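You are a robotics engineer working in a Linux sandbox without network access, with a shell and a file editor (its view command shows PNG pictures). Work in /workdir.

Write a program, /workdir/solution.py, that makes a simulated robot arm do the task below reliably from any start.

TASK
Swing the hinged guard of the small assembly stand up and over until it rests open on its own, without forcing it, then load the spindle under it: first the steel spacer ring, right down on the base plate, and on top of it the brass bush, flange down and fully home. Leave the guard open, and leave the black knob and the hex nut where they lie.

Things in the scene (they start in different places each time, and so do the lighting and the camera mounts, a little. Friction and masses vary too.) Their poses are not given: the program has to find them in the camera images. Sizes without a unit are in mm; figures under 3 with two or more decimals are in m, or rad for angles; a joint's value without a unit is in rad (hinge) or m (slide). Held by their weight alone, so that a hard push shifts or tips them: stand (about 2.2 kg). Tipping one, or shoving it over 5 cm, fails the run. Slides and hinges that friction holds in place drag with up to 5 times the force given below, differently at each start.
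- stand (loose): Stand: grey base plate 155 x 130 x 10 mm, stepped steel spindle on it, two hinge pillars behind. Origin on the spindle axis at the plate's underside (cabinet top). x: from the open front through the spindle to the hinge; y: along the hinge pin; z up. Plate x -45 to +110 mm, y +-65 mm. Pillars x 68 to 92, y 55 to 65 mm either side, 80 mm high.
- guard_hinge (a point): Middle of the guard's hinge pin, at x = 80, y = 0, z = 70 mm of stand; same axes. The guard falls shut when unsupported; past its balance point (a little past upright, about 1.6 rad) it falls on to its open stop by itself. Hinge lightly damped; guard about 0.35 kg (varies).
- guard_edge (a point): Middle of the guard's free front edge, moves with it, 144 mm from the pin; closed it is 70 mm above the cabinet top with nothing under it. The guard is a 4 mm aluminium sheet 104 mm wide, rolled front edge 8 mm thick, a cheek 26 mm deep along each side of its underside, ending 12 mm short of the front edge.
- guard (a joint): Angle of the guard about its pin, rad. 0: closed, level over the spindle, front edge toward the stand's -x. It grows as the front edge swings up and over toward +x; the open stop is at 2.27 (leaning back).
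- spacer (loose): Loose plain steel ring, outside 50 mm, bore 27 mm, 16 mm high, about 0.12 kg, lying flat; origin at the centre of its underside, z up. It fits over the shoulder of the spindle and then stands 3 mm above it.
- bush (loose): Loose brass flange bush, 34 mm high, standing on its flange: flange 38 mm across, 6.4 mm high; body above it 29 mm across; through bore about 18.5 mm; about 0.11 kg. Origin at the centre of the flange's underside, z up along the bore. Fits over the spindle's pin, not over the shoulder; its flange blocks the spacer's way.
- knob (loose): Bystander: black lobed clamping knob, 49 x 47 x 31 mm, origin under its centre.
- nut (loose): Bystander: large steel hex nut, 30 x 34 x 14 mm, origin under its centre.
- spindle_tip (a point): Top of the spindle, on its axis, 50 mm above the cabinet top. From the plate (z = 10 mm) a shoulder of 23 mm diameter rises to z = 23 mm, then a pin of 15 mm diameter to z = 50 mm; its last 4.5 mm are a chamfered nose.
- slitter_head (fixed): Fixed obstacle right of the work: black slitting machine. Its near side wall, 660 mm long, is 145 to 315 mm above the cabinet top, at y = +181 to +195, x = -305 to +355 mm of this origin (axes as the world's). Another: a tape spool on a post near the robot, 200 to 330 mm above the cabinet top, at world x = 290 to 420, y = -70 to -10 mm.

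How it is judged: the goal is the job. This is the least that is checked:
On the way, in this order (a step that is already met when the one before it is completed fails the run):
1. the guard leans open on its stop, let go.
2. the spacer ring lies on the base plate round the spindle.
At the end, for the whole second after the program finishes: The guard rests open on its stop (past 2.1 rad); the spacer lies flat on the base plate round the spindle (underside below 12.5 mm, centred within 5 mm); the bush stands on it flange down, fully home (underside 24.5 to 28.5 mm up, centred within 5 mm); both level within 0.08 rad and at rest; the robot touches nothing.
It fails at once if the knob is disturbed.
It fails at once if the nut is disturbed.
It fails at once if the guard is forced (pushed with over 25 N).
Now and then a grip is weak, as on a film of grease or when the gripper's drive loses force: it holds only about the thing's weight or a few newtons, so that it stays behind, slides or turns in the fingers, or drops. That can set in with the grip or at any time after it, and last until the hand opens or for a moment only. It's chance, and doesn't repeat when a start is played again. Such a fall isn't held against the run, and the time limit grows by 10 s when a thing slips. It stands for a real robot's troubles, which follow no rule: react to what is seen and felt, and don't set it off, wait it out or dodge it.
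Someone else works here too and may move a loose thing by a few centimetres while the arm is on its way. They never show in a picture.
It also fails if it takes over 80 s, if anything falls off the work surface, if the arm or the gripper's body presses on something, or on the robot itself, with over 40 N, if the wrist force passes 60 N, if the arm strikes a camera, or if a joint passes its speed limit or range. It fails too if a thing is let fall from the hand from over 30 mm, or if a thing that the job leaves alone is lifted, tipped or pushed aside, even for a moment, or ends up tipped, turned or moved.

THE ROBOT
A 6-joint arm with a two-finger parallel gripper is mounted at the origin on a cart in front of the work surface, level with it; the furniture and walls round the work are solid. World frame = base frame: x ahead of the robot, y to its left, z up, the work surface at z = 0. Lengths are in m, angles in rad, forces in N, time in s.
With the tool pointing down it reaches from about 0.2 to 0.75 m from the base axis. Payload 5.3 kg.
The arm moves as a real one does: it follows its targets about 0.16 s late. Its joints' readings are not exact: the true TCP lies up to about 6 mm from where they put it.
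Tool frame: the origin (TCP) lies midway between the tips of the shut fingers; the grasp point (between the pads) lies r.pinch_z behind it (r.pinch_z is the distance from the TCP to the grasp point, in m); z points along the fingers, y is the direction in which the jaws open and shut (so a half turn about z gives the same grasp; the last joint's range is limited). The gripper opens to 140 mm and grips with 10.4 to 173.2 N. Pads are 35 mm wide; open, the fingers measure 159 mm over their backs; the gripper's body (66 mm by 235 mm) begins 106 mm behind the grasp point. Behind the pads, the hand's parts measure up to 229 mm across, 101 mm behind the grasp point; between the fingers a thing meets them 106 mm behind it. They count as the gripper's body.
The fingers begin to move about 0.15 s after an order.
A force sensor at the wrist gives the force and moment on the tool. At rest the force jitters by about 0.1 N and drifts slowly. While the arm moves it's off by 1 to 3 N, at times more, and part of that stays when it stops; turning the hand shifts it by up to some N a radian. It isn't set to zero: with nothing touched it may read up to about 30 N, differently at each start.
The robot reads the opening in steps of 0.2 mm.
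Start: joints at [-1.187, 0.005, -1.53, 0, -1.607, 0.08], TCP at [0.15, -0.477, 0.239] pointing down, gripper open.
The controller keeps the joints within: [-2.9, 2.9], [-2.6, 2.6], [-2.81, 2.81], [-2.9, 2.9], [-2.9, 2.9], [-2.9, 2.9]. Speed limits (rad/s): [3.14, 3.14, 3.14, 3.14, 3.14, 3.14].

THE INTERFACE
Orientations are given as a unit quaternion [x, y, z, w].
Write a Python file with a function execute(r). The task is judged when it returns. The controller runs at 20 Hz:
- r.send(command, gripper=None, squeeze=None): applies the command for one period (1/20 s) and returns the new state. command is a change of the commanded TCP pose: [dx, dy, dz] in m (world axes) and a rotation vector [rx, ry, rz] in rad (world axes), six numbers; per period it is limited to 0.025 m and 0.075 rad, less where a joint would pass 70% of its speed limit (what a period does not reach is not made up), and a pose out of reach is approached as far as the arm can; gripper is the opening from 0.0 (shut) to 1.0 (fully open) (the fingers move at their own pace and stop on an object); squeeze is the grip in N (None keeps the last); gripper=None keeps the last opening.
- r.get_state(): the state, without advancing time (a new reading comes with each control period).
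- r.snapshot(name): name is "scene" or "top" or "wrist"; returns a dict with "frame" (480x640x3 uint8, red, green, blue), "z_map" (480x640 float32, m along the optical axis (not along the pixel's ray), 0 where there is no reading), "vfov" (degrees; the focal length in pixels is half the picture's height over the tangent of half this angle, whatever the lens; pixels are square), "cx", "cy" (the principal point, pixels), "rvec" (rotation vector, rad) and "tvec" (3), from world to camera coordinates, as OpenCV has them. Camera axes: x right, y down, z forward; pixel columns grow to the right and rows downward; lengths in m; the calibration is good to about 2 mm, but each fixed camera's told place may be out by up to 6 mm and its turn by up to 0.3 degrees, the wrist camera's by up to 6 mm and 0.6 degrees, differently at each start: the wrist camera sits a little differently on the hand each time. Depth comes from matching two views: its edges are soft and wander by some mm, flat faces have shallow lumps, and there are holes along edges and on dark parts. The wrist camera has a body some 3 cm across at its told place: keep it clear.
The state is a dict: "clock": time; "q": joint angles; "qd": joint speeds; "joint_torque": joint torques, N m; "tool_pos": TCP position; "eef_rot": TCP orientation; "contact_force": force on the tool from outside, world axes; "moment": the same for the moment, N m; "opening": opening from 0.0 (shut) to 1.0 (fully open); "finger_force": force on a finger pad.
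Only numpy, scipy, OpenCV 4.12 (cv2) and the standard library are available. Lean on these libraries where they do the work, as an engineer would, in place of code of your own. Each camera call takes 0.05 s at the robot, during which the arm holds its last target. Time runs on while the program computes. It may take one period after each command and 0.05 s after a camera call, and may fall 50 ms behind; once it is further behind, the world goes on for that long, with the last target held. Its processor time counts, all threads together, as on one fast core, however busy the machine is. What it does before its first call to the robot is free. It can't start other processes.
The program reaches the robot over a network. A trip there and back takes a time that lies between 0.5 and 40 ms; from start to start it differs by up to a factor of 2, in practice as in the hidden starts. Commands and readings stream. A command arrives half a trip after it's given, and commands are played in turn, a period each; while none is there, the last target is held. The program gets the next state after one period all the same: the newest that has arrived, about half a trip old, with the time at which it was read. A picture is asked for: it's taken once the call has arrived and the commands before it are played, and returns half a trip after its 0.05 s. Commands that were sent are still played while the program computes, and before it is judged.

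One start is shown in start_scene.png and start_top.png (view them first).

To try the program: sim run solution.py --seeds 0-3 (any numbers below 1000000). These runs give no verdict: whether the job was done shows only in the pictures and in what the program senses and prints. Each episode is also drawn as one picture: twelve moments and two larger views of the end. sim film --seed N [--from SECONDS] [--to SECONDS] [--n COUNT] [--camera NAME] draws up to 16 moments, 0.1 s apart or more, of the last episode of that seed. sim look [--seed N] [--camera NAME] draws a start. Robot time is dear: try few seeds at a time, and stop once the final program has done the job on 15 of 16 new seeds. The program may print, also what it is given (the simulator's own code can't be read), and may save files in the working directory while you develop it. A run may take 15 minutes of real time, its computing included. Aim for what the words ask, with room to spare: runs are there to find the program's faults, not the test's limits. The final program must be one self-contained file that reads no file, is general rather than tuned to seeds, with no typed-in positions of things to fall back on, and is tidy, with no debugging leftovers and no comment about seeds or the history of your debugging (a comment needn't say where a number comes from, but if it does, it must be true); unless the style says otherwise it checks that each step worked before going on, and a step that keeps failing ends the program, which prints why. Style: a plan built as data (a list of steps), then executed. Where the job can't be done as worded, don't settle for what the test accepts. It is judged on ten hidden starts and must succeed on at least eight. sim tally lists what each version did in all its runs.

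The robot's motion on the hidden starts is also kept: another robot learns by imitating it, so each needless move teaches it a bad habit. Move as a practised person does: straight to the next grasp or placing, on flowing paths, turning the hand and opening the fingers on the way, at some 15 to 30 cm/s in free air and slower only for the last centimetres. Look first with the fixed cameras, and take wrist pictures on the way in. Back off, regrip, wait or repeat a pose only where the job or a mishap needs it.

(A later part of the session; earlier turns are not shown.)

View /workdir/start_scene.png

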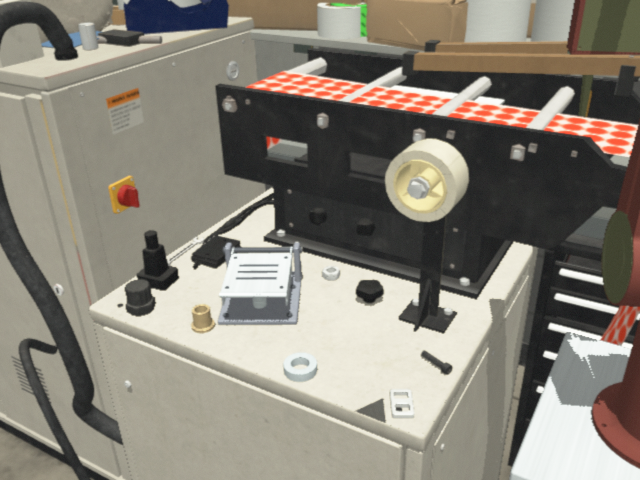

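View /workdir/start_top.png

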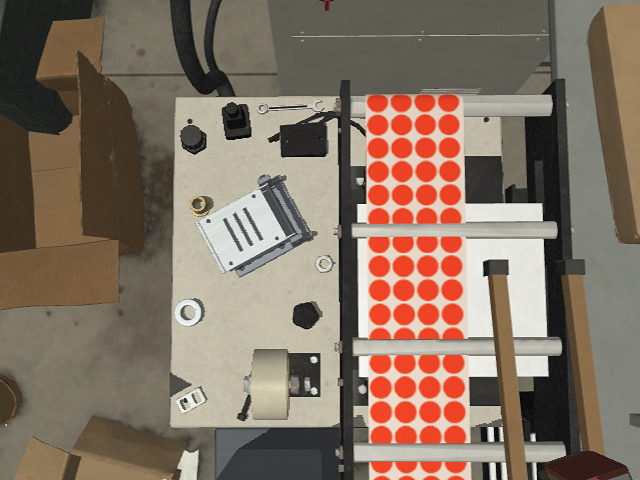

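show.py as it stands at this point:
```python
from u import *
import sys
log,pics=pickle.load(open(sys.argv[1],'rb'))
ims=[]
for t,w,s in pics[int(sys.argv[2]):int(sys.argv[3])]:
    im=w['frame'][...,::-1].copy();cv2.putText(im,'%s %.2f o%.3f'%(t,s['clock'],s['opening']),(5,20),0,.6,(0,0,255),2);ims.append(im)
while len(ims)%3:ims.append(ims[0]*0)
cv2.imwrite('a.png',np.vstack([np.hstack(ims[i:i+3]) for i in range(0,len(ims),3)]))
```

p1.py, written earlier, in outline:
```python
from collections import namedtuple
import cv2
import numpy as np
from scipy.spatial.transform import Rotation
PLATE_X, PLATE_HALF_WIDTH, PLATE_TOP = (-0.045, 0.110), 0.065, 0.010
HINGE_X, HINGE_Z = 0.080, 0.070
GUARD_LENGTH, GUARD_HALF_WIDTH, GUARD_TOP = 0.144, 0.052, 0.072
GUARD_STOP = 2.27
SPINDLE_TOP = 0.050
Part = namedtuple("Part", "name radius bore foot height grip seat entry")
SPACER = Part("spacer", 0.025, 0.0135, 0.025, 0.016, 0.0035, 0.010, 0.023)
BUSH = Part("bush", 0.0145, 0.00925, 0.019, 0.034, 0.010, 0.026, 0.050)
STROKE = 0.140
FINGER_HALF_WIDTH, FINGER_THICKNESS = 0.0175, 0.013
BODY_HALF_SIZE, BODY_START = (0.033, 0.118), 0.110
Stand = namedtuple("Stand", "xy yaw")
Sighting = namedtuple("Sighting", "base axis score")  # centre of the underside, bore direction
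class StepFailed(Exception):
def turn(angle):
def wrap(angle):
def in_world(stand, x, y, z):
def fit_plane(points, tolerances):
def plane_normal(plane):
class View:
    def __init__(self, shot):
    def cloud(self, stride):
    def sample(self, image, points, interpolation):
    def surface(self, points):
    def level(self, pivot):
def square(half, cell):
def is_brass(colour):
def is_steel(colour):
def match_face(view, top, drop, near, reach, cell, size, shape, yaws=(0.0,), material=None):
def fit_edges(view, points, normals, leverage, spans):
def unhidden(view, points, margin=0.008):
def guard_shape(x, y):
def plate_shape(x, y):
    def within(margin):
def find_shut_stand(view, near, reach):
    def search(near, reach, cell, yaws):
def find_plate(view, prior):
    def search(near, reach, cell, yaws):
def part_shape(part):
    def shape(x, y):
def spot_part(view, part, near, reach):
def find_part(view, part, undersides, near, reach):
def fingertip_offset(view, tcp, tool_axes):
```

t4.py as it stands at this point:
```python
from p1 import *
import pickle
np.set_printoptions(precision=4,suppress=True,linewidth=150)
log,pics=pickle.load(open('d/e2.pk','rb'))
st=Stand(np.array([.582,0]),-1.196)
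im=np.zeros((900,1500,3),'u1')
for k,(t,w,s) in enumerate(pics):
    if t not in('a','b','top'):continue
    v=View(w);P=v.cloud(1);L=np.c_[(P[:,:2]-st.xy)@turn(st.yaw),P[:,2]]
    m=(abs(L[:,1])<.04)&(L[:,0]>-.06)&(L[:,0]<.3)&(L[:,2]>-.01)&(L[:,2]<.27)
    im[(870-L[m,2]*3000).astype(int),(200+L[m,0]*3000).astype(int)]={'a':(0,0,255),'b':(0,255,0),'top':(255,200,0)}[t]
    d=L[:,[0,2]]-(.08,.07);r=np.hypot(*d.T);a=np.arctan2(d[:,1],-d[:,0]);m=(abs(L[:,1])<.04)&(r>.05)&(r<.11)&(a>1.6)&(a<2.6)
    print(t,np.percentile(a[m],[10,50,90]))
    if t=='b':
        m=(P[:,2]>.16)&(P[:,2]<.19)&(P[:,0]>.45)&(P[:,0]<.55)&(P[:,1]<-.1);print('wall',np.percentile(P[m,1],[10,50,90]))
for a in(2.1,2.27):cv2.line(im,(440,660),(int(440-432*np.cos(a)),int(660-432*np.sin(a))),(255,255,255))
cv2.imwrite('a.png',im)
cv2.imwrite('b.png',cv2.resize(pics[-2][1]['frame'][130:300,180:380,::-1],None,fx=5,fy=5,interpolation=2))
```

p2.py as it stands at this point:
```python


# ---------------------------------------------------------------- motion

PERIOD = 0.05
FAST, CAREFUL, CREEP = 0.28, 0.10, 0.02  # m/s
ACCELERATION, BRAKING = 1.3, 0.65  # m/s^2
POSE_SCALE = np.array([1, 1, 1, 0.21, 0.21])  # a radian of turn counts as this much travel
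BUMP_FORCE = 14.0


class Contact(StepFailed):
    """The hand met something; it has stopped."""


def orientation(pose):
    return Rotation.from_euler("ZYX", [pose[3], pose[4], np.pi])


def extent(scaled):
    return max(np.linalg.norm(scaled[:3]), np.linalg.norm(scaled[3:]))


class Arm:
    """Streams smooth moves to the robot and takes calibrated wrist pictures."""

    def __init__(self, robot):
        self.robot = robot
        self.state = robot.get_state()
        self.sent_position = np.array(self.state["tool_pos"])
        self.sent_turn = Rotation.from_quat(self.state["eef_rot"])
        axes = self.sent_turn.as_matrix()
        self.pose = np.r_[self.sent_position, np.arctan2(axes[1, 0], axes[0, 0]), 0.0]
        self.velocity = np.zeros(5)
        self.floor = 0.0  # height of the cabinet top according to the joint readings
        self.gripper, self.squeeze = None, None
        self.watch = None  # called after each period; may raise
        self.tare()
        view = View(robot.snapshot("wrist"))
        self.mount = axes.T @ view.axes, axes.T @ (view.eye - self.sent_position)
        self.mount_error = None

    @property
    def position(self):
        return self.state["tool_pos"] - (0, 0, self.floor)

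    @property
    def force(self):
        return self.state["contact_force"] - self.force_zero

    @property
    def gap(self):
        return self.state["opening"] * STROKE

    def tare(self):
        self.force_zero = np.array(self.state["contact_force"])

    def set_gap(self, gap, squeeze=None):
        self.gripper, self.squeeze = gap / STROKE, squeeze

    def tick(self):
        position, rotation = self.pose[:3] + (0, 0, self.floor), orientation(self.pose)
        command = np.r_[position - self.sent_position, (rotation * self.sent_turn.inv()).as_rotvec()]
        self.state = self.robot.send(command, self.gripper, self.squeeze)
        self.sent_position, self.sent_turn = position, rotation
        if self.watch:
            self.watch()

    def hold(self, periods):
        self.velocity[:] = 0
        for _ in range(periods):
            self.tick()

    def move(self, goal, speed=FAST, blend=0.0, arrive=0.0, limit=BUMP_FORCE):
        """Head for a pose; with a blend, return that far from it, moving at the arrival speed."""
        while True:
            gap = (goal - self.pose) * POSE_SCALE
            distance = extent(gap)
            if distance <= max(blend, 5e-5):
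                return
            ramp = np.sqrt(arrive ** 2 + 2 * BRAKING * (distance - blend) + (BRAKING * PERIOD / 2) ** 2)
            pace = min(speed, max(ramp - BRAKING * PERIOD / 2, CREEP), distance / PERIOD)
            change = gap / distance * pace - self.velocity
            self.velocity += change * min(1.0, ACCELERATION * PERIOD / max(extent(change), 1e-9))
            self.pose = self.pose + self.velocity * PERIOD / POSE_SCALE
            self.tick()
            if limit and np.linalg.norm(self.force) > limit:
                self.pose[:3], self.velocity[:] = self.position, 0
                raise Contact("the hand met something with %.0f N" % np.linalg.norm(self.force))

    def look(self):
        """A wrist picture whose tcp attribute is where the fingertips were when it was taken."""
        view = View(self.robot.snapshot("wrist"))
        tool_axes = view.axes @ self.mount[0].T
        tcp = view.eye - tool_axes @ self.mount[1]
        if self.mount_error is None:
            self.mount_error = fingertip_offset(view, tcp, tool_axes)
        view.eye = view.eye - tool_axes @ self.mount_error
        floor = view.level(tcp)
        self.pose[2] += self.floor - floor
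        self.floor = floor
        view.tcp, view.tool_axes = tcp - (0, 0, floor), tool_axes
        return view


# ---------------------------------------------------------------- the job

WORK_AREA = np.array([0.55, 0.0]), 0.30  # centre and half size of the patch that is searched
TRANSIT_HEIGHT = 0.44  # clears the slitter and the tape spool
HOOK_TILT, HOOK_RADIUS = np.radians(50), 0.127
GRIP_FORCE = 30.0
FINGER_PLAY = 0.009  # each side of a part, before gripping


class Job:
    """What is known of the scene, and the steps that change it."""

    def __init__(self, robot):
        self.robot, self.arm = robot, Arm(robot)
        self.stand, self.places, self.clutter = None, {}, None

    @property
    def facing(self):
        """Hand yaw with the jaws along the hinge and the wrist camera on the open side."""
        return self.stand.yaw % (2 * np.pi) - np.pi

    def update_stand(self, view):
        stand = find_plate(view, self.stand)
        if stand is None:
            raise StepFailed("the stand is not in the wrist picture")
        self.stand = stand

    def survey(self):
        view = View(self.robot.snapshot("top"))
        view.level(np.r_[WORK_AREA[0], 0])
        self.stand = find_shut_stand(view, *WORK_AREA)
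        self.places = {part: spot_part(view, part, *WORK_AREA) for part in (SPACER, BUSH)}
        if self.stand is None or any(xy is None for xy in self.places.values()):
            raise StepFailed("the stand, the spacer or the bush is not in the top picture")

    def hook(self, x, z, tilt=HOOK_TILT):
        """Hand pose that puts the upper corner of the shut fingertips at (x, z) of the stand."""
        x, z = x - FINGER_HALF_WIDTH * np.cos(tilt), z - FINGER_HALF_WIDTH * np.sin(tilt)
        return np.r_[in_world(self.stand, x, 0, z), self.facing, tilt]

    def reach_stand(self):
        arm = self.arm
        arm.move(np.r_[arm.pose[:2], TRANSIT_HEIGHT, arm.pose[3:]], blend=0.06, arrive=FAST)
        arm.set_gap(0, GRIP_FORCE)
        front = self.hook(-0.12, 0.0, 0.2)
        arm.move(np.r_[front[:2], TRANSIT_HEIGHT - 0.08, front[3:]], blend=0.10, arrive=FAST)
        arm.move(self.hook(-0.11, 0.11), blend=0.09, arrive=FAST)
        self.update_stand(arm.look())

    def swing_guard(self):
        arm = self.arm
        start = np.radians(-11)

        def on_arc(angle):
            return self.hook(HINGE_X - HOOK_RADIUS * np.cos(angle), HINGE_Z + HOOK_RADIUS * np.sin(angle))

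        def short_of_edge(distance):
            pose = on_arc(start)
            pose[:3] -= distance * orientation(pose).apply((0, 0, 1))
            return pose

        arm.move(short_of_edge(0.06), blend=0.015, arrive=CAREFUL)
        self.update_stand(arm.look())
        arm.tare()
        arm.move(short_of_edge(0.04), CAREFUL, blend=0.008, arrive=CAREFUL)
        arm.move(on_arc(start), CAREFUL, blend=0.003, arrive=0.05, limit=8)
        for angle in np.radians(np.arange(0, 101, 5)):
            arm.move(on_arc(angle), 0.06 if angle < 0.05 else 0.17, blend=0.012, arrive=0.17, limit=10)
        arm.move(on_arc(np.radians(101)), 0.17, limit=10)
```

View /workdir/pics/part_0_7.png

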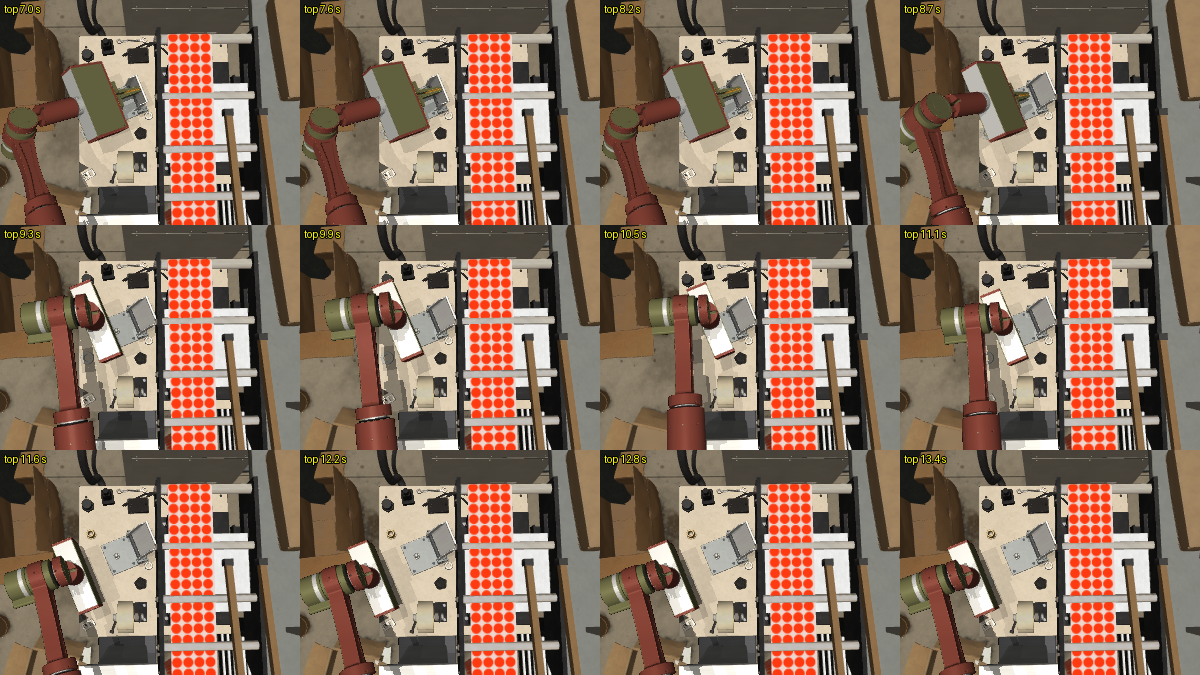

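```bash
cd /workdir; cat > t3.py <<'E'

def execute(r):
    import pickle
    j=Job(r);a=j.arm;log=[];pics=[]
    a.watch=lambda:log.append((a.pose.copy(),a.state))
    def pic(t,c='wrist'):pics.append((t,r.snapshot(c),a.state))
    j.survey();j.reach_stand();j.swing_guard();print(j.stand)
    for i in range(9):
        a.hold(7);v=a.look();st=j.stand
        P=v.cloud(2);L=np.c_[(P[:,:2]-st.xy)@turn(st.yaw),P[:,2]]
        d=L[:,[0,2]]-(.08,.07);rr=np.hypot(*d.T);an=np.arctan2(d[:,1],-d[:,0]);m=(abs(L[:,1])<.04)&(rr>.05)&(rr<.11)&(an>1.6)&(an<2.6)
        print(round(a.state['clock'],2),np.percentile(an[m]+.002/rr[m],[10,50,90]).round(3),round(a.floor,4))
    m=(P[:,2]>.15)&(P[:,2]<.19)&(P[:,0]>.45)&(P[:,0]<.58)&(P[:,1]<-.1)&(P[:,1]>-.2);print('wall',np.percentile(P[m,1],[10,50,90]))
    pic('a');p=j.hook(.04,.24);a.move(p);a.hold(6);pic('b')
    a.move(j.hook(-.02,.2,.3));a.hold(6);pic('c');print(find_plate(a.look(),j.stand));pic('sc','scene')
    pickle.dump((log,pics),open('d/e3_%d.pk'%(j.stand.xy[0]*1000),'wb'))
E
cat p1.py p2.py t3.py > ex.py; sim run ex.py --seeds 0,6; ls d
```

```text
seed 0: stopped at 2.51 s: the program stopped with an error, or used up its computing time (2.51 s)
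  peaks (forces smoothed over 0.04 s; joint_speed as a share of its limit): {'wrist_N': 3.68, 'joint_speed': 0.27}
  printed:
    Traceback (most recent call last):
      File "/workdir/ex.py", line 475, in execute
        j.survey();j.reach_stand();j.swing_guard();print(j.stand)
                   ~~~~~~~~~~~~~^^
      File "/workdir/ex.py", line 445, in reach_stand
        arm.move(np.r_[front[:2], TRANSIT_HEIGHT - 0.08, front[3:]], blend=0.10, arrive=FAST)
        ~~~~~~~~^^^^^^^^^^^^^^^^^^^^^^^^^^^^^^^^^^^^^^^^^^^^^^^^^^^^^^^^^^^^^^^^^^^^^^^^^^^^^
      File "/workdir/ex.py", line 383, in move
        raise Contact("the hand met something with %.0f N" % np.linalg.norm(self.force))
    program.Contact: the hand met something with 15 N
seed 6: ran (14.01 s)
  peaks (forces smoothed over 0.04 s; joint_speed as a share of its limit): {'wrist_N': 5.61, 'joint_speed': 0.42}
  printed:
    Stand(xy=array([0.59183333, 0.0255    ]), yaw=np.float64(-0.9408111294102712))
    7.27 [1.936 1.955 1.967] -0.0002
    7.67 [2.239 2.255 2.267] -0.0002
    8.07 [2.237 2.255 2.267] -0.0002
    8.47 [2.237 2.254 2.267] -0.0002
    8.88 [2.237 2.255 2.267] -0.0002
    9.28 [2.237 2.255 2.267] -0.0002
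    9.68 [2.238 2.255 2.267] -0.0003
    10.08 [2.236 2.254 2.267] -0.0003
    10.49 [2.237 2.255 2.267] -0.0002
    wall [-0.14854253 -0.14756309 -0.14659731]
    Stand(xy=array([0.58905556, 0.02477778]), yaw=np.float64(-0.927408968408134))
seed 0 drawn, picture: /workdir/pics/film_12_0.png
seed 6 drawn, picture: /workdir/pics/film_12_6.png
2 run
e1.pk
e2.pk
e3_591.pk
g0_868.pk
g1_869.pk
g2_865.pk
g3_863.pk
g4_902.pk
g5_899.pk
g6_905.pk
g7_908.pk
```

```bash
cd /workdir; python3 - <<'E'
s=open('p2.py').read()
s=s.replace('''np.linalg.norm(self.force))

    def look''','''np.linalg.norm(self.force))
            if speed > CAREFUL:  # the sensor's offset wanders as the hand travels and turns
                self.force_zero += 0.1 * self.force

    def look''')
open('p2.py','w').write(s)
E
cat p1.py p2.py t3.py > ex.py; sim run ex.py --seeds 0; python3 show.py d/e3_60*.pk 0 4
```

View /workdir/a.png

```text
seed 0: ran (14.01 s)
  peaks (forces smoothed over 0.04 s; joint_speed as a share of its limit): {'wrist_N': 6.05, 'joint_speed': 0.41}
  printed:
    Stand(xy=array([0.57333333, 0.01894444]), yaw=np.float64(-0.9614355126346307))
    7.27 [1.879 1.898 1.911] -0.0008
    7.67 [2.228 2.247 2.26 ] -0.0006
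    8.07 [2.226 2.246 2.259] -0.0007
    8.47 [2.225 2.245 2.258] -0.0008
    8.88 [2.227 2.246 2.259] -0.0007
    9.28 [2.227 2.246 2.259] -0.0006
    9.68 [2.222 2.244 2.258] -0.0008
    10.08 [2.229 2.247 2.26 ] -0.0006
    10.49 [2.225 2.245 2.258] -0.0007
    wall [-0.14849829 -0.14750108 -0.14650271]
    Stand(xy=array([0.57144444, 0.01788889]), yaw=np.float64(-0.9608799570790751))
seed 0 drawn, picture: /workdir/pics/film_13_0.png
1 run
Traceback (most recent call last):
  File "/workdir/show.py", line 3, in <module>
    log,pics=pickle.load(open(sys.argv[1],'rb'))
                         ~~~~^^^^^^^^^^^^^^^^^^
FileNotFoundError: [Errno 2] No such file or directory: 'd/e3_60*.pk'
```

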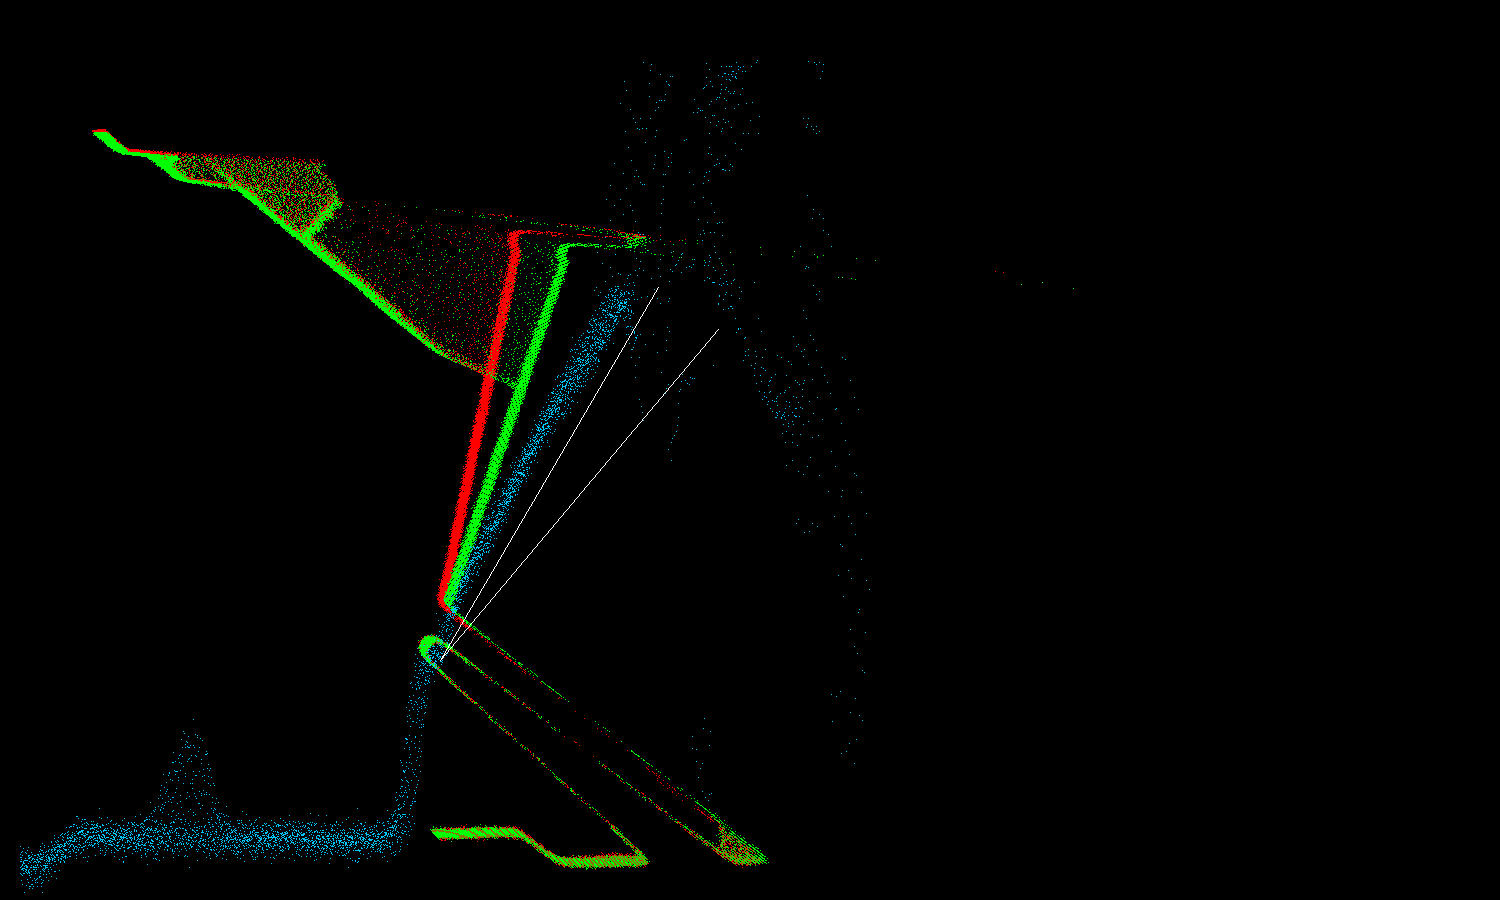

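```bash
cd /workdir; sim run ex.py --seeds 7,3; ls d; python3 show.py d/e3_584.pk 0 4
```

```text
seed 7: ran (14.0 s)
  peaks (forces smoothed over 0.04 s; joint_speed as a share of its limit): {'wrist_N': 5.57, 'joint_speed': 0.37}
  printed:
    Stand(xy=array([5.84944444e-01, 1.66666667e-04]), yaw=np.float64(-1.198166072764976))
    7.26 [1.76  1.775 1.787] -0.0006
    7.67 [1.779 1.795 1.807] -0.0005
    8.07 [1.842 1.857 1.869] -0.0006
    8.47 [2.033 2.049 2.061] -0.0006
    8.88 [2.034 2.05  2.062] -0.0004
    9.28 [2.033 2.049 2.061] -0.0006
    9.68 [2.033 2.05  2.062] -0.0006
    10.08 [2.032 2.049 2.061] -0.0006
    10.48 [2.036 2.051 2.063] -0.0004
    wall [-0.15004355 -0.14908867 -0.14791075]
    Stand(xy=array([5.82e-01, 5.00e-04]), yaw=np.float64(-1.1942771838760873))
seed 3: ran (13.99 s)
  peaks (forces smoothed over 0.04 s; joint_speed as a share of its limit): {'wrist_N': 6.13, 'joint_speed': 0.41}; upsets: ['stand was moved 25 mm at 3.7 s']
  printed:
    Stand(xy=array([0.58922222, 0.01588889]), yaw=np.float64(-1.012290966156711))
    7.21 [1.915 1.93  1.941] 0.0011
    7.61 [2.243 2.259 2.27 ] 0.001
    8.02 [2.24  2.256 2.268] 0.0009
    8.42 [2.242 2.258 2.269] 0.0009
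    8.82 [2.241 2.257 2.268] 0.0009
    9.22 [2.244 2.259 2.27 ] 0.0011
    9.62 [2.246 2.26  2.271] 0.0012
    10.03 [2.243 2.258 2.27 ] 0.001
    10.43 [2.241 2.257 2.269] 0.0009
    wall [-0.14787852 -0.14690918 -0.14587397]
    Stand(xy=array([0.58666667, 0.01377778]), yaw=np.float64(-1.0084020772678222))
seed 3 drawn, picture: /workdir/pics/film_15_3.png
seed 7 drawn, picture: /workdir/pics/film_15_7.png
2 run
e1.pk
e2.pk
e3_573.pk
e3_584.pk
e3_589.pk
e3_591.pk
g0_868.pk
g1_869.pk
g2_865.pk
g3_863.pk
g4_902.pk
g5_899.pk
g6_905.pk
g7_908.pk
```

View /workdir/a.png

```bash
cd /workdir; cat > t4.py <<'E'
from p1 import *
import pickle
np.set_printoptions(precision=4,suppress=True,linewidth=150)
ims=[]
for f in('584','589'):
  log,pics=pickle.load(open('d/e3_%s.pk'%f,'rb'))
  im=np.zeros((750,900,3),'u1')
  for t,w,s in pics[:3]:
    v=View(w);P=v.cloud(1);m=(P[:,1]<-.12)&(P[:,1]>-.2)&(P[:,0]>.45)&(P[:,0]<.75)&(P[:,2]>.08)&(P[:,2]<.33)
    c=cv2.applyColorMap((np.clip((P[m,1]+.18)/.06,0,1)*255).astype('u1')[None],cv2.COLORMAP_TURBO)[0]
    im[((.33-P[m,2])*3000).astype(int),((.75-P[m,0])*3000).astype(int)]=c
  for z in np.arange(.1,.33,.05):cv2.putText(im,'-%.2f'%z,(0,int((.33-z)*3000)),0,.5,(255,255,255))
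  for x in np.arange(.5,.75,.05):cv2.putText(im,'|%.2f'%x,(int((.75-x)*3000),15),0,.5,(255,255,255))
  ims.append(im)
cv2.imwrite('b.png',np.hstack(ims))
for xy,yaw,a in(((.5849,.0002),-1.198,2.05),((.5892,.0159),-1.012,2.27),((.5733,.0189),-.961,2.27)):
    print(in_world(Stand(np.array(xy),yaw),.08-.144*np.cos(a)+.004,-.052,.07+.144*np.sin(a)))
E
python3 t4.py
```

View /workdir/b.png

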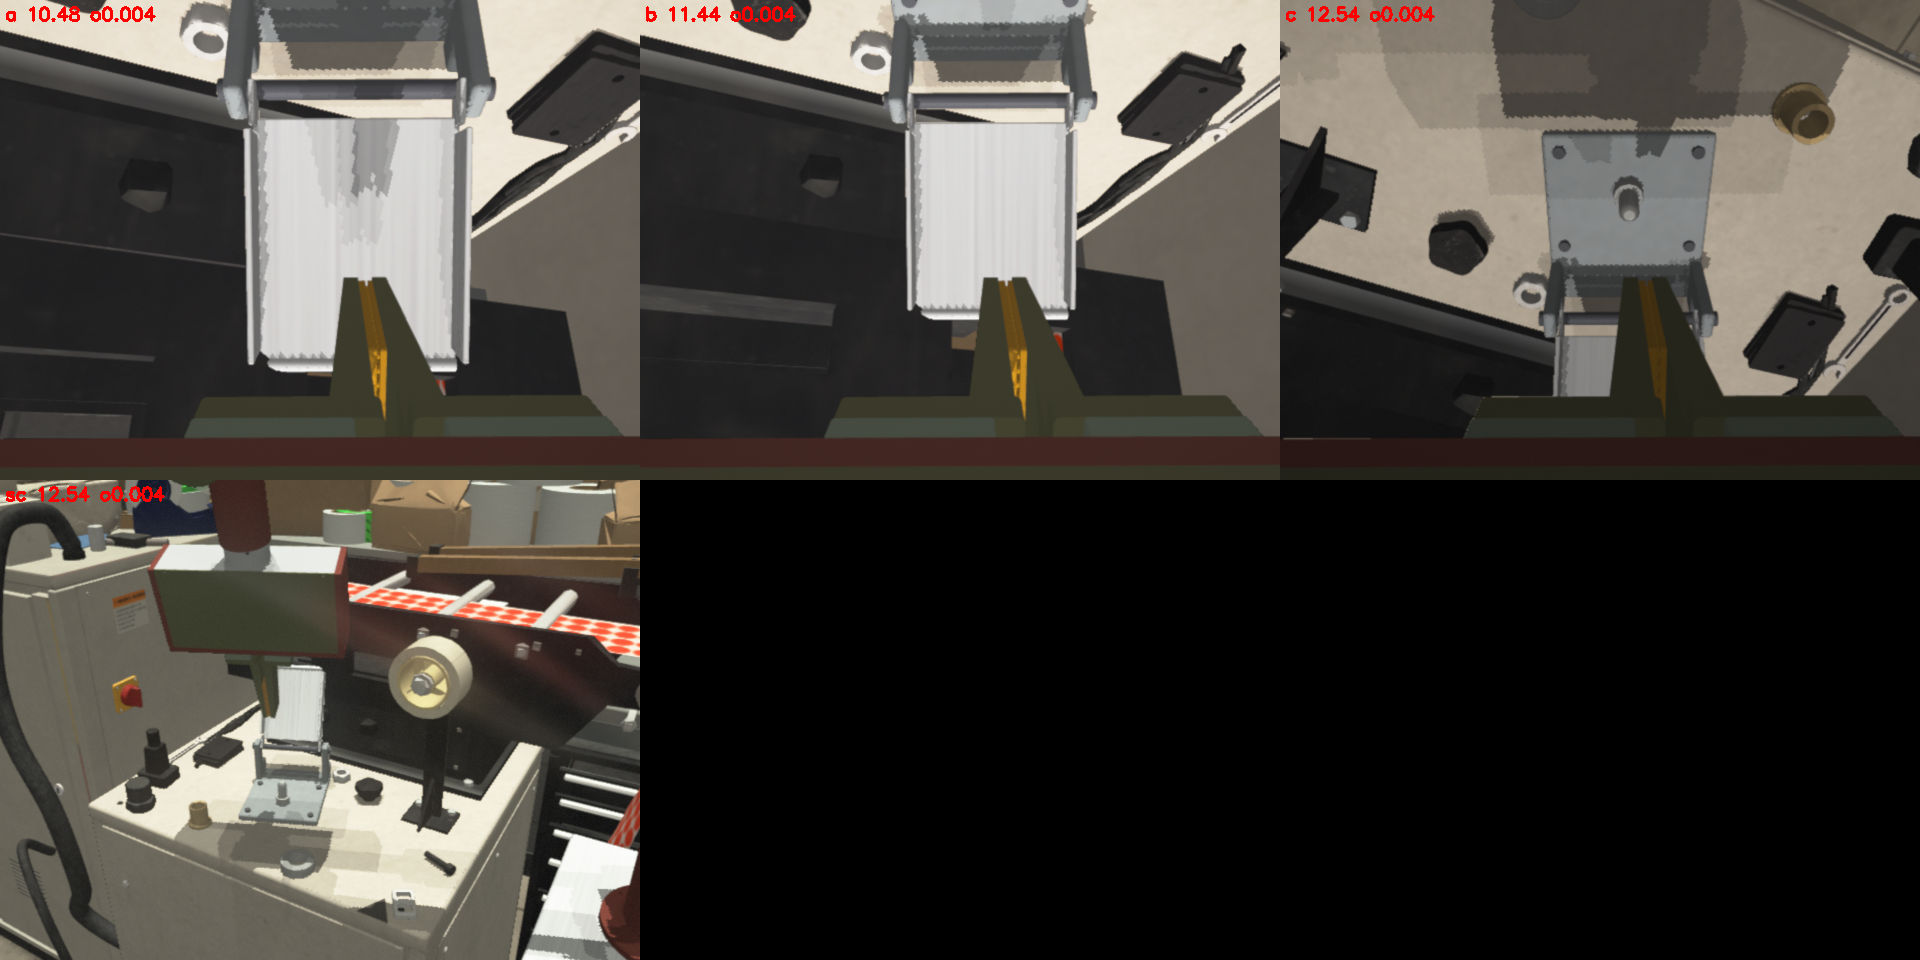

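```text
[ 0.5912 -0.1588  0.1978]
[ 0.6388 -0.1615  0.1802]
[ 0.6319 -0.1557  0.1802]
```

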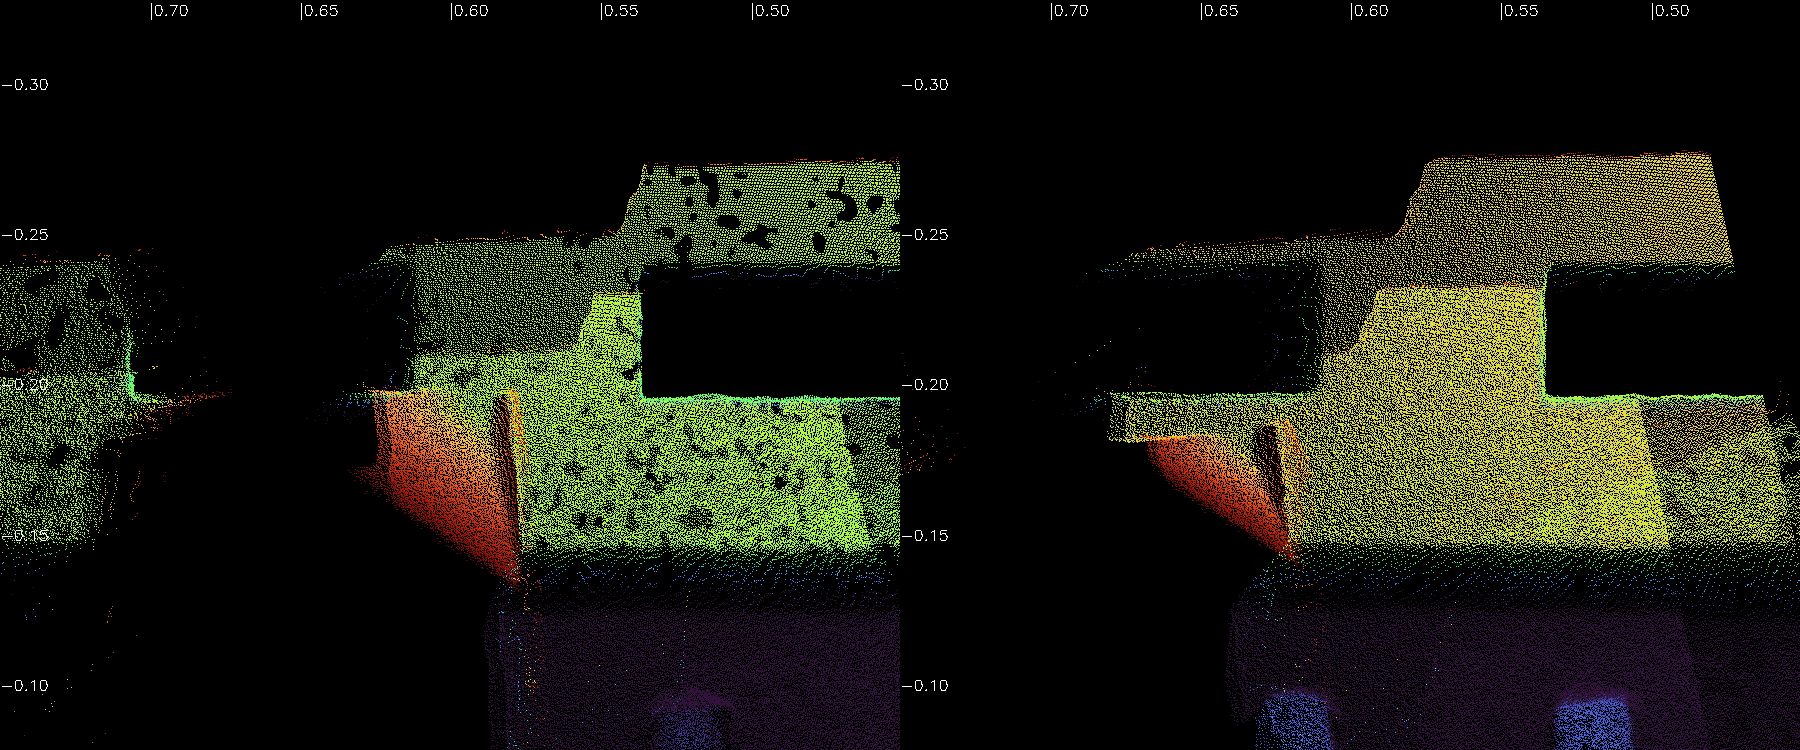

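```bash
cd /workdir; cat >> p1.py <<'E'


def guard_angle(view, stand):
    """Hinge angle of the guard, from the part of its sheet next to the pin; None if unseen."""
    points = view.cloud(2)
    along, across = ((points[:, :2] - stand.xy) @ turn(stand.yaw)).T
    ahead, up = HINGE_X - along, points[:, 2] - HINGE_Z
    radius, angle = np.hypot(ahead, up), np.arctan2(up, ahead)
    sheet = (np.abs(across) < 0.04) & (radius > 0.035) & (radius < 0.08) & (angle > -0.2) & (angle < 2.7)
    if sheet.sum() < 40:
        return None
    return float(np.median(angle[sheet] + 0.003 / radius[sheet]))


def find_wall(view, stand):
    """World y of the slitter's side wall behind the stand."""
    x, y, z = view.cloud(3).T
    wall = (np.abs(x - stand.xy[0]) < 0.12) & (np.abs(y - stand.xy[1]) < 0.3) & (z > 0.15) & (z < 0.31)
    if wall.sum() < 40:
        raise StepFailed("the slitter's wall is not in the scene picture")
    return float(np.median(y[wall]))
E
python3 - <<'E'
s=open('p2.py').read()
s=s[:s.index('# ---------------------------------------------------------------- the job')]
s=s.replace('''    def move(self,''','''    def settle(self, tolerance, axes=slice(0, 3)):
        """Let the lagging arm catch up with its target."""
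        for _ in range(10):
            if np.linalg.norm((self.position - self.pose[:3])[axes]) < tolerance:
                return
            self.hold(1)

    def move(self,''')
open('p2.py','w').write(s)
E
cat > p3.py <<'E'
# ---------------------------------------------------------------- the job

WORK_AREA = np.array([0.55, 0.0]), 0.30  # centre and half size of the patch that is searched
TRANSIT_HEIGHT = 0.46  # clears the slitter and the tape spool
HOOK_TILT, HOOK_RADIUS = np.radians(50), 0.127  # hand tilt; fingertips' distance from the pin
PUSH_ANGLES = 1.78, 1.95  # how far past its balance point the guard is led, wall permitting
ON_STOP = GUARD_STOP - 0.04
STAND_SHIFT_LIMIT = 0.042
GRIP_FORCE = 30.0
FINGER_PLAY = 0.010  # each side of a part, before gripping
CARRY_HEIGHT = SPINDLE_TOP + 0.014  # of a part's underside


class Slipped(StepFailed):
    """The part moved in the fingers or left them."""


def distance_to_box(points, half_x, half_y):
    return np.linalg.norm(np.maximum(np.abs(points) - (half_x, half_y), 0), axis=1)


class Job:
    """What is known of the scene, and the steps that change it."""

    def __init__(self, robot):
        self.robot, self.arm = robot, Arm(robot)
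        self.stand = self.wall = self.clutter = None
        self.stand_shift = 0.0
        self.places = {}  # part: centre of its underside, while it is loose
        self.in_hand = None  # the held part's underside, in tool axes

    @property
    def facing(self):
        """Hand yaw with the jaws along the hinge and the wrist camera on the open side."""
        return self.stand.yaw % (2 * np.pi) - np.pi

    def over_stand(self, x, z, tilt=0.0):
        return np.r_[in_world(self.stand, x, 0, z), self.facing, tilt]

    def update_stand(self, view, required=True):
        stand = find_plate(view, self.stand)
        if stand is None and required:
            raise StepFailed("the stand is not in the wrist picture")
        self.stand = stand or self.stand

    def survey(self):
        view = View(self.robot.snapshot("top"))
        view.level(np.r_[WORK_AREA[0], 0])
        self.stand = find_shut_stand(view, *WORK_AREA)
        if self.stand is None:
            raise StepFailed("the stand is not in the top picture")
        points = view.cloud(2)
        points = points[(points[:, 2] > 0.015) & (np.abs(points[:, :2] - WORK_AREA[0]).max(1) < 0.35)]
        local = (points[:, :2] - self.stand.xy) @ turn(self.stand.yaw)
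        points = points[distance_to_box(local - (0.02, 0), 0.09, PLATE_HALF_WIDTH) > 0.012]
        for part in (SPACER, BUSH):
            xy = spot_part(view, part, *WORK_AREA)
            if xy is None:
                raise StepFailed("the %s is not in the top picture" % part.name)
            self.places[part] = np.r_[xy, 0.0]
            points = points[np.linalg.norm(points[:, :2] - xy, axis=1) > part.foot + 0.012]
        self.clutter = points
        self.wall = find_wall(View(self.robot.snapshot("scene")), self.stand)

    # The guard

    def hook(self, x, z, tilt=HOOK_TILT):
        """Hand pose that puts the upper corner of the shut fingertips at (x, z) of the stand."""
        return self.over_stand(x - FINGER_HALF_WIDTH * np.cos(tilt), z - FINGER_HALF_WIDTH * np.sin(tilt), tilt)

    def on_arc(self, angle):
        return self.hook(HINGE_X - HOOK_RADIUS * np.cos(angle), HINGE_Z + HOOK_RADIUS * np.sin(angle))

    def angle_at_wall(self):
        """Guard angle at which a corner of its edge reaches the slitter's wall."""
        room = self.stand.xy[1] - self.wall - GUARD_HALF_WIDTH * abs(np.cos(self.stand.yaw))
        reach = room / max(-np.sin(self.stand.yaw), 0.1) - HINGE_X - 0.004
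        return np.arccos(np.clip(-reach / GUARD_LENGTH, -1, 1))

    def reach_stand(self):
        arm = self.arm
        arm.move(np.r_[arm.pose[:2], TRANSIT_HEIGHT, arm.pose[3:]], blend=0.06, arrive=FAST)
        arm.set_gap(0, GRIP_FORCE)
        arm.move(self.hook(-0.12, TRANSIT_HEIGHT - 0.09, 0.2), blend=0.10, arrive=FAST)

    def swing_guard(self):
        """Slide the shut fingers under the guard's edge and lead it past its balance point."""
        arm = self.arm
        start = np.radians(-11)

        def short_of_edge(distance):
            pose = self.on_arc(start)
            pose[:3] -= distance * orientation(pose).apply((0, 0, 1))
            return pose

        arm.move(self.hook(-0.11, 0.11), blend=0.08, arrive=FAST)
        self.update_stand(arm.look())
        arm.move(short_of_edge(0.06), blend=0.015, arrive=CAREFUL)
        self.update_stand(arm.look())
        arm.move(short_of_edge(0.04), CAREFUL, blend=0.008, arrive=CAREFUL)
        arm.move(self.on_arc(start), CAREFUL, blend=0.003, arrive=0.04, limit=9)
        arm.move(self.on_arc(0.12), 0.06, blend=0.008, arrive=0.06)
        self.lead_guard(0.2, np.clip(self.angle_at_wall(), *PUSH_ANGLES))

    def lead_guard(self, start, end):
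        for angle in np.arange(start, end, 0.08):
            self.arm.move(self.on_arc(angle), 0.17, blend=0.012, arrive=0.17)
        self.arm.move(self.on_arc(end), 0.17, blend=0.001, limit=9)

    def resting_angle(self):
        """Draw back from the guard and watch it come to rest."""
        arm = self.arm
        viewpoint = self.hook(0.01, 0.17, 0.55)
        arm.move(viewpoint, 0.2, blend=0.02, arrive=0.12)
        previous = -np.inf
        for _ in range(12):
            angle = guard_angle(arm.look(), self.stand)
            if angle is None:
                raise StepFailed("the guard is not in the wrist picture")
            if angle > ON_STOP or abs(angle - previous) < 0.01:
                break
            previous = angle
            arm.move(viewpoint, CAREFUL)
            arm.hold(2)
        return angle

    def draw_stand_forward(self, distance):
        """Catch the spindle's pin from behind, between nearly shut fingers, and slide the stand."""
        arm = self.arm
        touching, height = FINGER_HALF_WIDTH + 0.006, 0.028
        arm.set_gap(0.008)
        arm.move(self.over_stand(touching + 0.007, 0.08), blend=0.03, arrive=0.15)
        self.update_stand(arm.look())
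        arm.move(self.over_stand(touching + 0.007, 0.06), 0.15, blend=0.01, arrive=CAREFUL)
        arm.move(self.over_stand(touching + 0.007, height), CAREFUL, blend=0.003, arrive=0.03, limit=9)
        before = self.stand
        end = np.r_[in_world(before, touching - distance, 0.1 * distance, height), self.facing, 0]
        arm.move(self.over_stand(touching, height), 0.03, blend=0.002, arrive=0.03, limit=35)
        arm.move(end, 0.04, limit=35)
        arm.settle(0.002)
        self.stand = Stand(in_world(before, -distance, 0.1 * distance, 0)[:2], before.yaw)
        arm.move(self.over_stand(touching + 0.010, 0.065), 0.15, blend=0.005, arrive=0.15, limit=35)
        arm.set_gap(0)
        arm.tare()
        self.update_stand(arm.look())
        self.stand_shift += np.linalg.norm(self.stand.xy - before.xy)

    def rest_guard_on_stop(self):
        """Check that the guard fell on to its stop; make room if the slitter is in its way."""
        for _ in range(4):
            angle = self.resting_angle()
            if angle > ON_STOP:
                return
            if angle < 1.5:
                raise StepFailed("the guard fell shut")
            if angle < self.angle_at_wall() - 0.06:
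                self.arm.move(self.on_arc(angle - 0.2), blend=0.01, arrive=CAREFUL)
                self.lead_guard(angle - 0.1, min(angle + 0.15, self.angle_at_wall()))
                continue
            needed = GUARD_LENGTH * (np.cos(angle) - np.cos(GUARD_STOP)) + 0.005
            allowed = STAND_SHIFT_LIMIT - self.stand_shift
            if allowed < 0.003:
                break
            print("The slitter stops the guard at %.2f rad: sliding the stand forward." % angle)
            self.draw_stand_forward(min(needed, allowed))
        raise StepFailed("the guard does not reach its stop")

    # The parts

    def grasp_yaw(self, part):
        """The yaw nearest to the placing yaw at which fingers and hand have room round a part."""
        centre = self.places[part][:2]
        x, y = np.meshgrid(np.linspace(*PLATE_X, 32), np.linspace(-1, 1, 27) * PLATE_HALF_WIDTH)
        plate = self.stand.xy + np.c_[x.ravel(), y.ravel()] @ turn(self.stand.yaw).T
        low = [self.clutter[self.clutter[:, 2] < BODY_START, :2]]
        if self.places[part][2] < PLATE_TOP / 2:
            low.append(plate)
        low += [place[:2] + other.foot * np.array([turn(a)[0] for a in np.arange(0, 6.3, 0.3)])
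                for other, place in self.places.items() if other is not part]
        low, high = np.vstack(low) - centre, self.clutter[self.clutter[:, 2] >= BODY_START, :2] - centre
        low, high = [np.vstack([p[np.linalg.norm(p, axis=1) < 0.16], (1, 1)]) for p in (low, high)]
        span = part.radius + FINGER_PLAY + FINGER_THICKNESS

        def merit(offset):
            axes = turn(self.facing + offset)
            room = min(distance_to_box(low @ axes, FINGER_HALF_WIDTH, span).min(),
                       distance_to_box(high @ axes, *BODY_HALF_SIZE).min())
            return min(room, 0.012) - 0.003 * abs(offset)

        return self.facing + max(np.radians(np.arange(-70, 41, 10)), key=merit)

    def pick(self, part):
        arm = self.arm

        def above(height):
            return np.r_[self.places[part] + (0, 0, height), yaw, 0]

        def sight():
            view = arm.look()
            seen = find_part(view, part, [self.places[part][2]], self.places[part][:2], 0.06)
            if seen:
                self.places[part][:2] = seen.base[:2]
            return seen

        yaw, hover = self.grasp_yaw(part), max(part.height + 0.025, 0.055)
        arm.set_gap(2 * (part.radius + FINGER_PLAY))
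        arm.move(above(hover + 0.015), blend=0.05, arrive=0.2)
        sight()
        yaw = self.grasp_yaw(part)
        arm.move(above(hover), blend=0.006, arrive=0.06)
        if not sight():
            arm.move(above(hover))
            arm.settle(0.002)
            if not sight():
                raise StepFailed("the %s is not where it was" % part.name)
        arm.move(above(part.height + 0.008), 0.15, blend=0.006, arrive=CAREFUL)
        arm.move(above(part.grip), CAREFUL, limit=9)
        arm.settle(0.003)
        arm.set_gap(0, GRIP_FORCE)
        for _ in range(20):
            before = arm.gap
            arm.hold(1)
            if arm.state["finger_force"] > 0.4 * GRIP_FORCE and before - arm.gap < 0.0005:
                break
        if abs(arm.gap - 2 * part.radius) > 0.004:
            raise StepFailed("the fingers closed to %.0f mm on the %s" % (1000 * arm.gap, part.name))
        self.in_hand = np.array([0, 0, part.grip])

    def check_held(self, view, part):
        """Measure how the part sits in the fingers."""
        expected = view.tcp + view.tool_axes @ self.in_hand
        seen = find_part(view, part, [expected[2]], expected[:2], 0.008)
        if not seen or seen.axis[2] < np.cos(0.12) or abs(seen.base[2] - expected[2]) > 0.004:
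            raise Slipped("the %s slipped in the fingers" % part.name)
        top = seen.base + part.height * seen.axis
        self.in_hand = (top - view.tcp) @ view.tool_axes + (0, 0, part.height)

    def over_spindle(self, underside):
        pose = self.over_stand(0, underside)
        pose[:3] -= orientation(pose).apply(self.in_hand)
        return pose

    def load(self, part):
        """Carry the held part over the spindle and lower it until it is home."""
        arm = self.arm
        arm.tare()
        arm.move(np.r_[arm.pose[:2], CARRY_HEIGHT + part.grip + 0.005, arm.pose[3:]], blend=0.03, arrive=0.2)
        for blend, arrive in ((0.07, 0.2), (0.003, 0.03)):
            arm.move(self.over_spindle(CARRY_HEIGHT), blend=blend, arrive=arrive)
            view = arm.look()
            self.check_held(view, part)
            self.update_stand(view, required=blend < 0.01)
        arm.move(self.over_spindle(SPINDLE_TOP + 0.004), CAREFUL)
        arm.settle(0.0007 if part is BUSH else 0.003, slice(0, 2))
        arm.tare()
        try:
            arm.move(self.over_spindle(part.entry + 0.003), CAREFUL, blend=0.001, arrive=0.03, limit=7)
            arm.move(self.over_spindle(part.entry - 0.007), 0.03, blend=0.001, arrive=0.03, limit=7)
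            arm.move(self.over_spindle(part.seat + 0.003), 0.06, blend=0.001, arrive=CREEP, limit=7)
            arm.move(self.over_spindle(part.seat - 0.003), CREEP, limit=3.5)
            arm.settle(0.0005)
        except Contact:
            pass
        height = arm.position[2] - self.in_hand[2]
        if height > part.seat + 0.002:
            raise StepFailed("the %s stuck %.0f mm short of home" % (part.name, 1000 * (height - part.seat)))

    def release(self, part):
        arm = self.arm
        held = arm.gap
        arm.set_gap(2 * (part.radius + FINGER_PLAY))
        for _ in range(20):
            arm.hold(1)
            if arm.gap > held + 0.002:
                break
        arm.tare()
        arm.move(np.r_[arm.pose[:2], part.seat + part.height + 0.055, arm.pose[3:]], blend=0.015, arrive=0.15)
        view = arm.look()
        self.update_stand(view)
        seen = find_part(view, part, [part.seat], self.stand.xy, 0.008)
        print(part.name, seen, self.stand)
        del self.places[part]


def execute(r):
    job = Job(r)
    job.survey(); job.reach_stand(); job.swing_guard(); job.rest_guard_on_stop()
    for part in (SPACER, BUSH):
        job.pick(part); job.load(part); job.release(part)
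    job.arm.move(job.over_stand(0, 0.12))
E
cat > dev.py <<'E'

# ---- development recorder
_execute=execute
def execute(r):
    import pickle,traceback,os,sys
    np.set_printoptions(precision=4,suppress=True,linewidth=170)
    log=[];pics=[]
    class R:
        pinch_z=r.pinch_z
        def get_state(s):return r.get_state()
        def send(s,c,g=None,q=None):
            st=r.send(c,g,q);log.append((J[0].arm.pose.copy() if J else None,st,sys._getframe(3).f_code.co_name));return st
        def snapshot(s,n):
            w=r.snapshot(n);pics.append((n+' '+sys._getframe(2).f_code.co_name,w,r.get_state()));return w
    J=[];i0=Job.__init__
    def init(s,rr):i0(s,rr);J.append(s)
    Job.__init__=init
    def trace(name):
        f=globals()[name]
        def g(*a,**k):
            o=f(*a,**k)
            if VERBOSE:print('  %.2f #%d'%(r.get_state()['clock'],len(pics)-1),name,o if not isinstance(o,tuple) else [np.round(x,4).tolist() for x in o])
            return o
        globals()[name]=g
    for n in('find_plate','find_part','guard_angle','fingertip_offset','find_wall'):trace(n)
    try:_execute(R())
    except Exception:
        print(traceback.format_exc()[-600:]);J[0].arm.watch=None;J[0].arm.hold(10);R().snapshot('wrist')
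    fn='d/r_%d.pk'%abs(log[0][1]['contact_force'][0]*1e4)
    st=J[0].arm;pickle.dump((log,pics),open(fn,'wb'));pickle.dump((st.mount,st.mount_error),open(fn+'m','wb'));print('saved',fn,'t=%.1f'%r.get_state()['clock'])
VERBOSE=True
E
cat p1.py p2.py p3.py dev.py > ex.py; sim run ex.py --seeds 7,0
```

```text
seed 7: ran (24.97 s, 0.06 s of it while the program computed)
  peaks (forces smoothed over 0.04 s; joint_speed as a share of its limit): {'wrist_N': 17.32, 'joint_speed': 0.38}
  printed:
      0.22 #2 find_wall -0.14572219664251063
      4.22 #3 fingertip_offset [-0.0012 -0.0014 -0.0032]
      4.22 #3 find_plate [[0.5837, 0.0001], -1.1993]
      4.67 #4 find_plate [[0.5848, 0.0001], -1.2004]
      8.18 #5 guard_angle 2.0680392205254883
      8.57 #6 guard_angle 2.0734807282126186
    The slitter stops the guard at 2.07 rad: sliding the stand forward.
      9.08 #7 find_plate [[0.5817, -0.0006], -1.1903]
      11.58 #8 find_plate [[0.5728, 0.0234], -1.192]
      12.23 #9 guard_angle 2.2847649766819362
      12.79 #10 find_part [[0.4771, 0.1201, 0.0002], [0.0032, -0.0078, 1.0], 0.9658]
      13.19 #11 find_part [[0.477, 0.1201, 0.0], [-0.0072, -0.0024, 1.0], 0.9576]
      14.94 #12 find_part [[0.5056, 0.0922, 0.0618], [-0.0041, -0.0024, 1.0], 0.7501]
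      14.94 #12 find_plate None
      15.40 #13 find_part [[0.5621, 0.0344, 0.0637], [0.0038, 0.0016, 1.0], 0.7791]
      15.40 #13 find_plate [[0.5742, 0.0236], -1.1937]
      17.95 #14 find_plate [[0.5742, 0.0237], -1.192]
      17.95 #14 find_part [[0.5749, 0.0234, 0.0101], [0.0036, -0.0006, 1.0], 0.8158]
    spacer Sighting(base=array([0.5749, 0.0234, 0.0101]), axis=array([ 0.0036, -0.0006,  1.    ]), score=0.8157961368560791) Stand(xy=array([0.5742, 0.0237]), yaw=np.float64(-1.1919861339850615))
      18.45 #15 find_part [[0.6741, 0.1038, -0.0004], [-0.0191, -0.026, 0.9995], 0.9077]
      18.81 #16 find_part [[0.674, 0.1031, 0.0], [0.0019, 0.0046, 1.0], 0.9112]
      20.51 #17 find_part [[0.6536, 0.0887, 0.0619], [-0.0053, 0.0053, 1.0], 0.639]
      20.51 #17 find_plate [[0.5752, 0.0235], -1.1937]
      20.96 #18 find_part [[0.5869, 0.0367, 0.0652], [0.0032, 0.0059, 1.0], 0.695]
      20.96 #18 find_plate [[0.5743, 0.0236], -1.1887]
      23.47 #19 find_plate [[0.5742, 0.0237], -1.1931]
      23.47 #19 find_part [[0.5753, 0.0228, 0.0257], [0.0032, 0.021, 0.9998], 0.8681]
    bush Sighting(base=array([0.5753, 0.0228, 0.0257]), axis=array([0.0032, 0.021 , 0.9998]), score=0.8680628538131714) Stand(xy=array([0.5742, 0.0237]), yaw=np.float64(-1.1930972450961728))
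    saved d/r_27104.pk t=23.7
seed 0: ran (20.9 s, 0.05 s of it while the program computed)
  peaks (forces smoothed over 0.04 s; joint_speed as a share of its limit): {'wrist_N': 18.86, 'joint_speed': 0.32}
  printed:
      0.21 #2 find_wall -0.15049404215107226
      4.22 #3 fingertip_offset [-0.0044  0.0018 -0.002 ]
      4.22 #3 find_plate [[0.5723, 0.0187], -0.9664]
      4.67 #4 find_plate [[0.5731, 0.0189], -0.962]
      8.17 #5 guard_angle 2.266743862384385
      8.78 #6 find_part [[0.6653, 0.1217, 0.0001], [-0.0046, 0.0044, 1.0], 0.9595]
      9.12 #7 find_part [[0.6648, 0.1215, 0.0001], [0.0119, -0.0032, 0.9999], 0.9671]
      10.88 #8 find_part [[0.6392, 0.0911, 0.0642], [0.0002, -0.0006, 1.0], 0.7325]
      10.88 #8 find_plate [[0.5714, 0.0188], -0.9553]
      11.33 #9 find_part [[0.5809, 0.03, 0.0651], [0.0073, -0.001, 1.0], 0.7867]
      11.33 #9 find_plate [[0.5708, 0.0184], -0.9547]
      13.73 #10 find_plate [[0.5708, 0.0185], -0.9536]
      13.73 #10 find_part [[0.5715, 0.0183, 0.01], [-0.0004, 0.0034, 1.0], 0.8151]
    spacer Sighting(base=array([0.5715, 0.0183, 0.01  ]), axis=array([-0.0004,  0.0034,  1.    ]), score=0.8150916695594788) Stand(xy=array([0.5708, 0.0185]), yaw=np.float64(-0.9535889071880491))
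      14.24 #11 find_part [[0.4719, 0.1121, -0.0003], [0.0005, 0.0072, 1.0], 0.8851]
      14.59 #12 find_part [[0.4719, 0.1127, -0.0003], [-0.0124, -0.0024, 0.9999], 0.8933]
      16.39 #13 find_part [[0.5006, 0.0891, 0.0619], [-0.0072, -0.0234, 0.9997], 0.6197]
      16.39 #13 find_plate None
      16.85 #14 find_part [[0.5594, 0.0304, 0.0637], [-0.0095, 0.0079, 0.9999], 0.6581]
      16.85 #14 find_plate [[0.5704, 0.0181], -0.9525]
      19.40 #15 find_plate [[0.5706, 0.0183], -0.9541]
      19.40 #15 find_part [[0.5717, 0.0184, 0.0261], [0.0066, -0.0015, 1.0], 0.934]
    bush Sighting(base=array([0.5717, 0.0184, 0.0261]), axis=array([ 0.0066, -0.0015,  1.    ]), score=0.9339849948883057) Stand(xy=array([0.5706, 0.0183]), yaw=np.float64(-0.9541444627436048))
    saved d/r_51563.pk t=19.6
seed 0 drawn, picture: /workdir/pics/film_17_0.png
seed 7 drawn, picture: /workdir/pics/film_17_7.png
2 run
```

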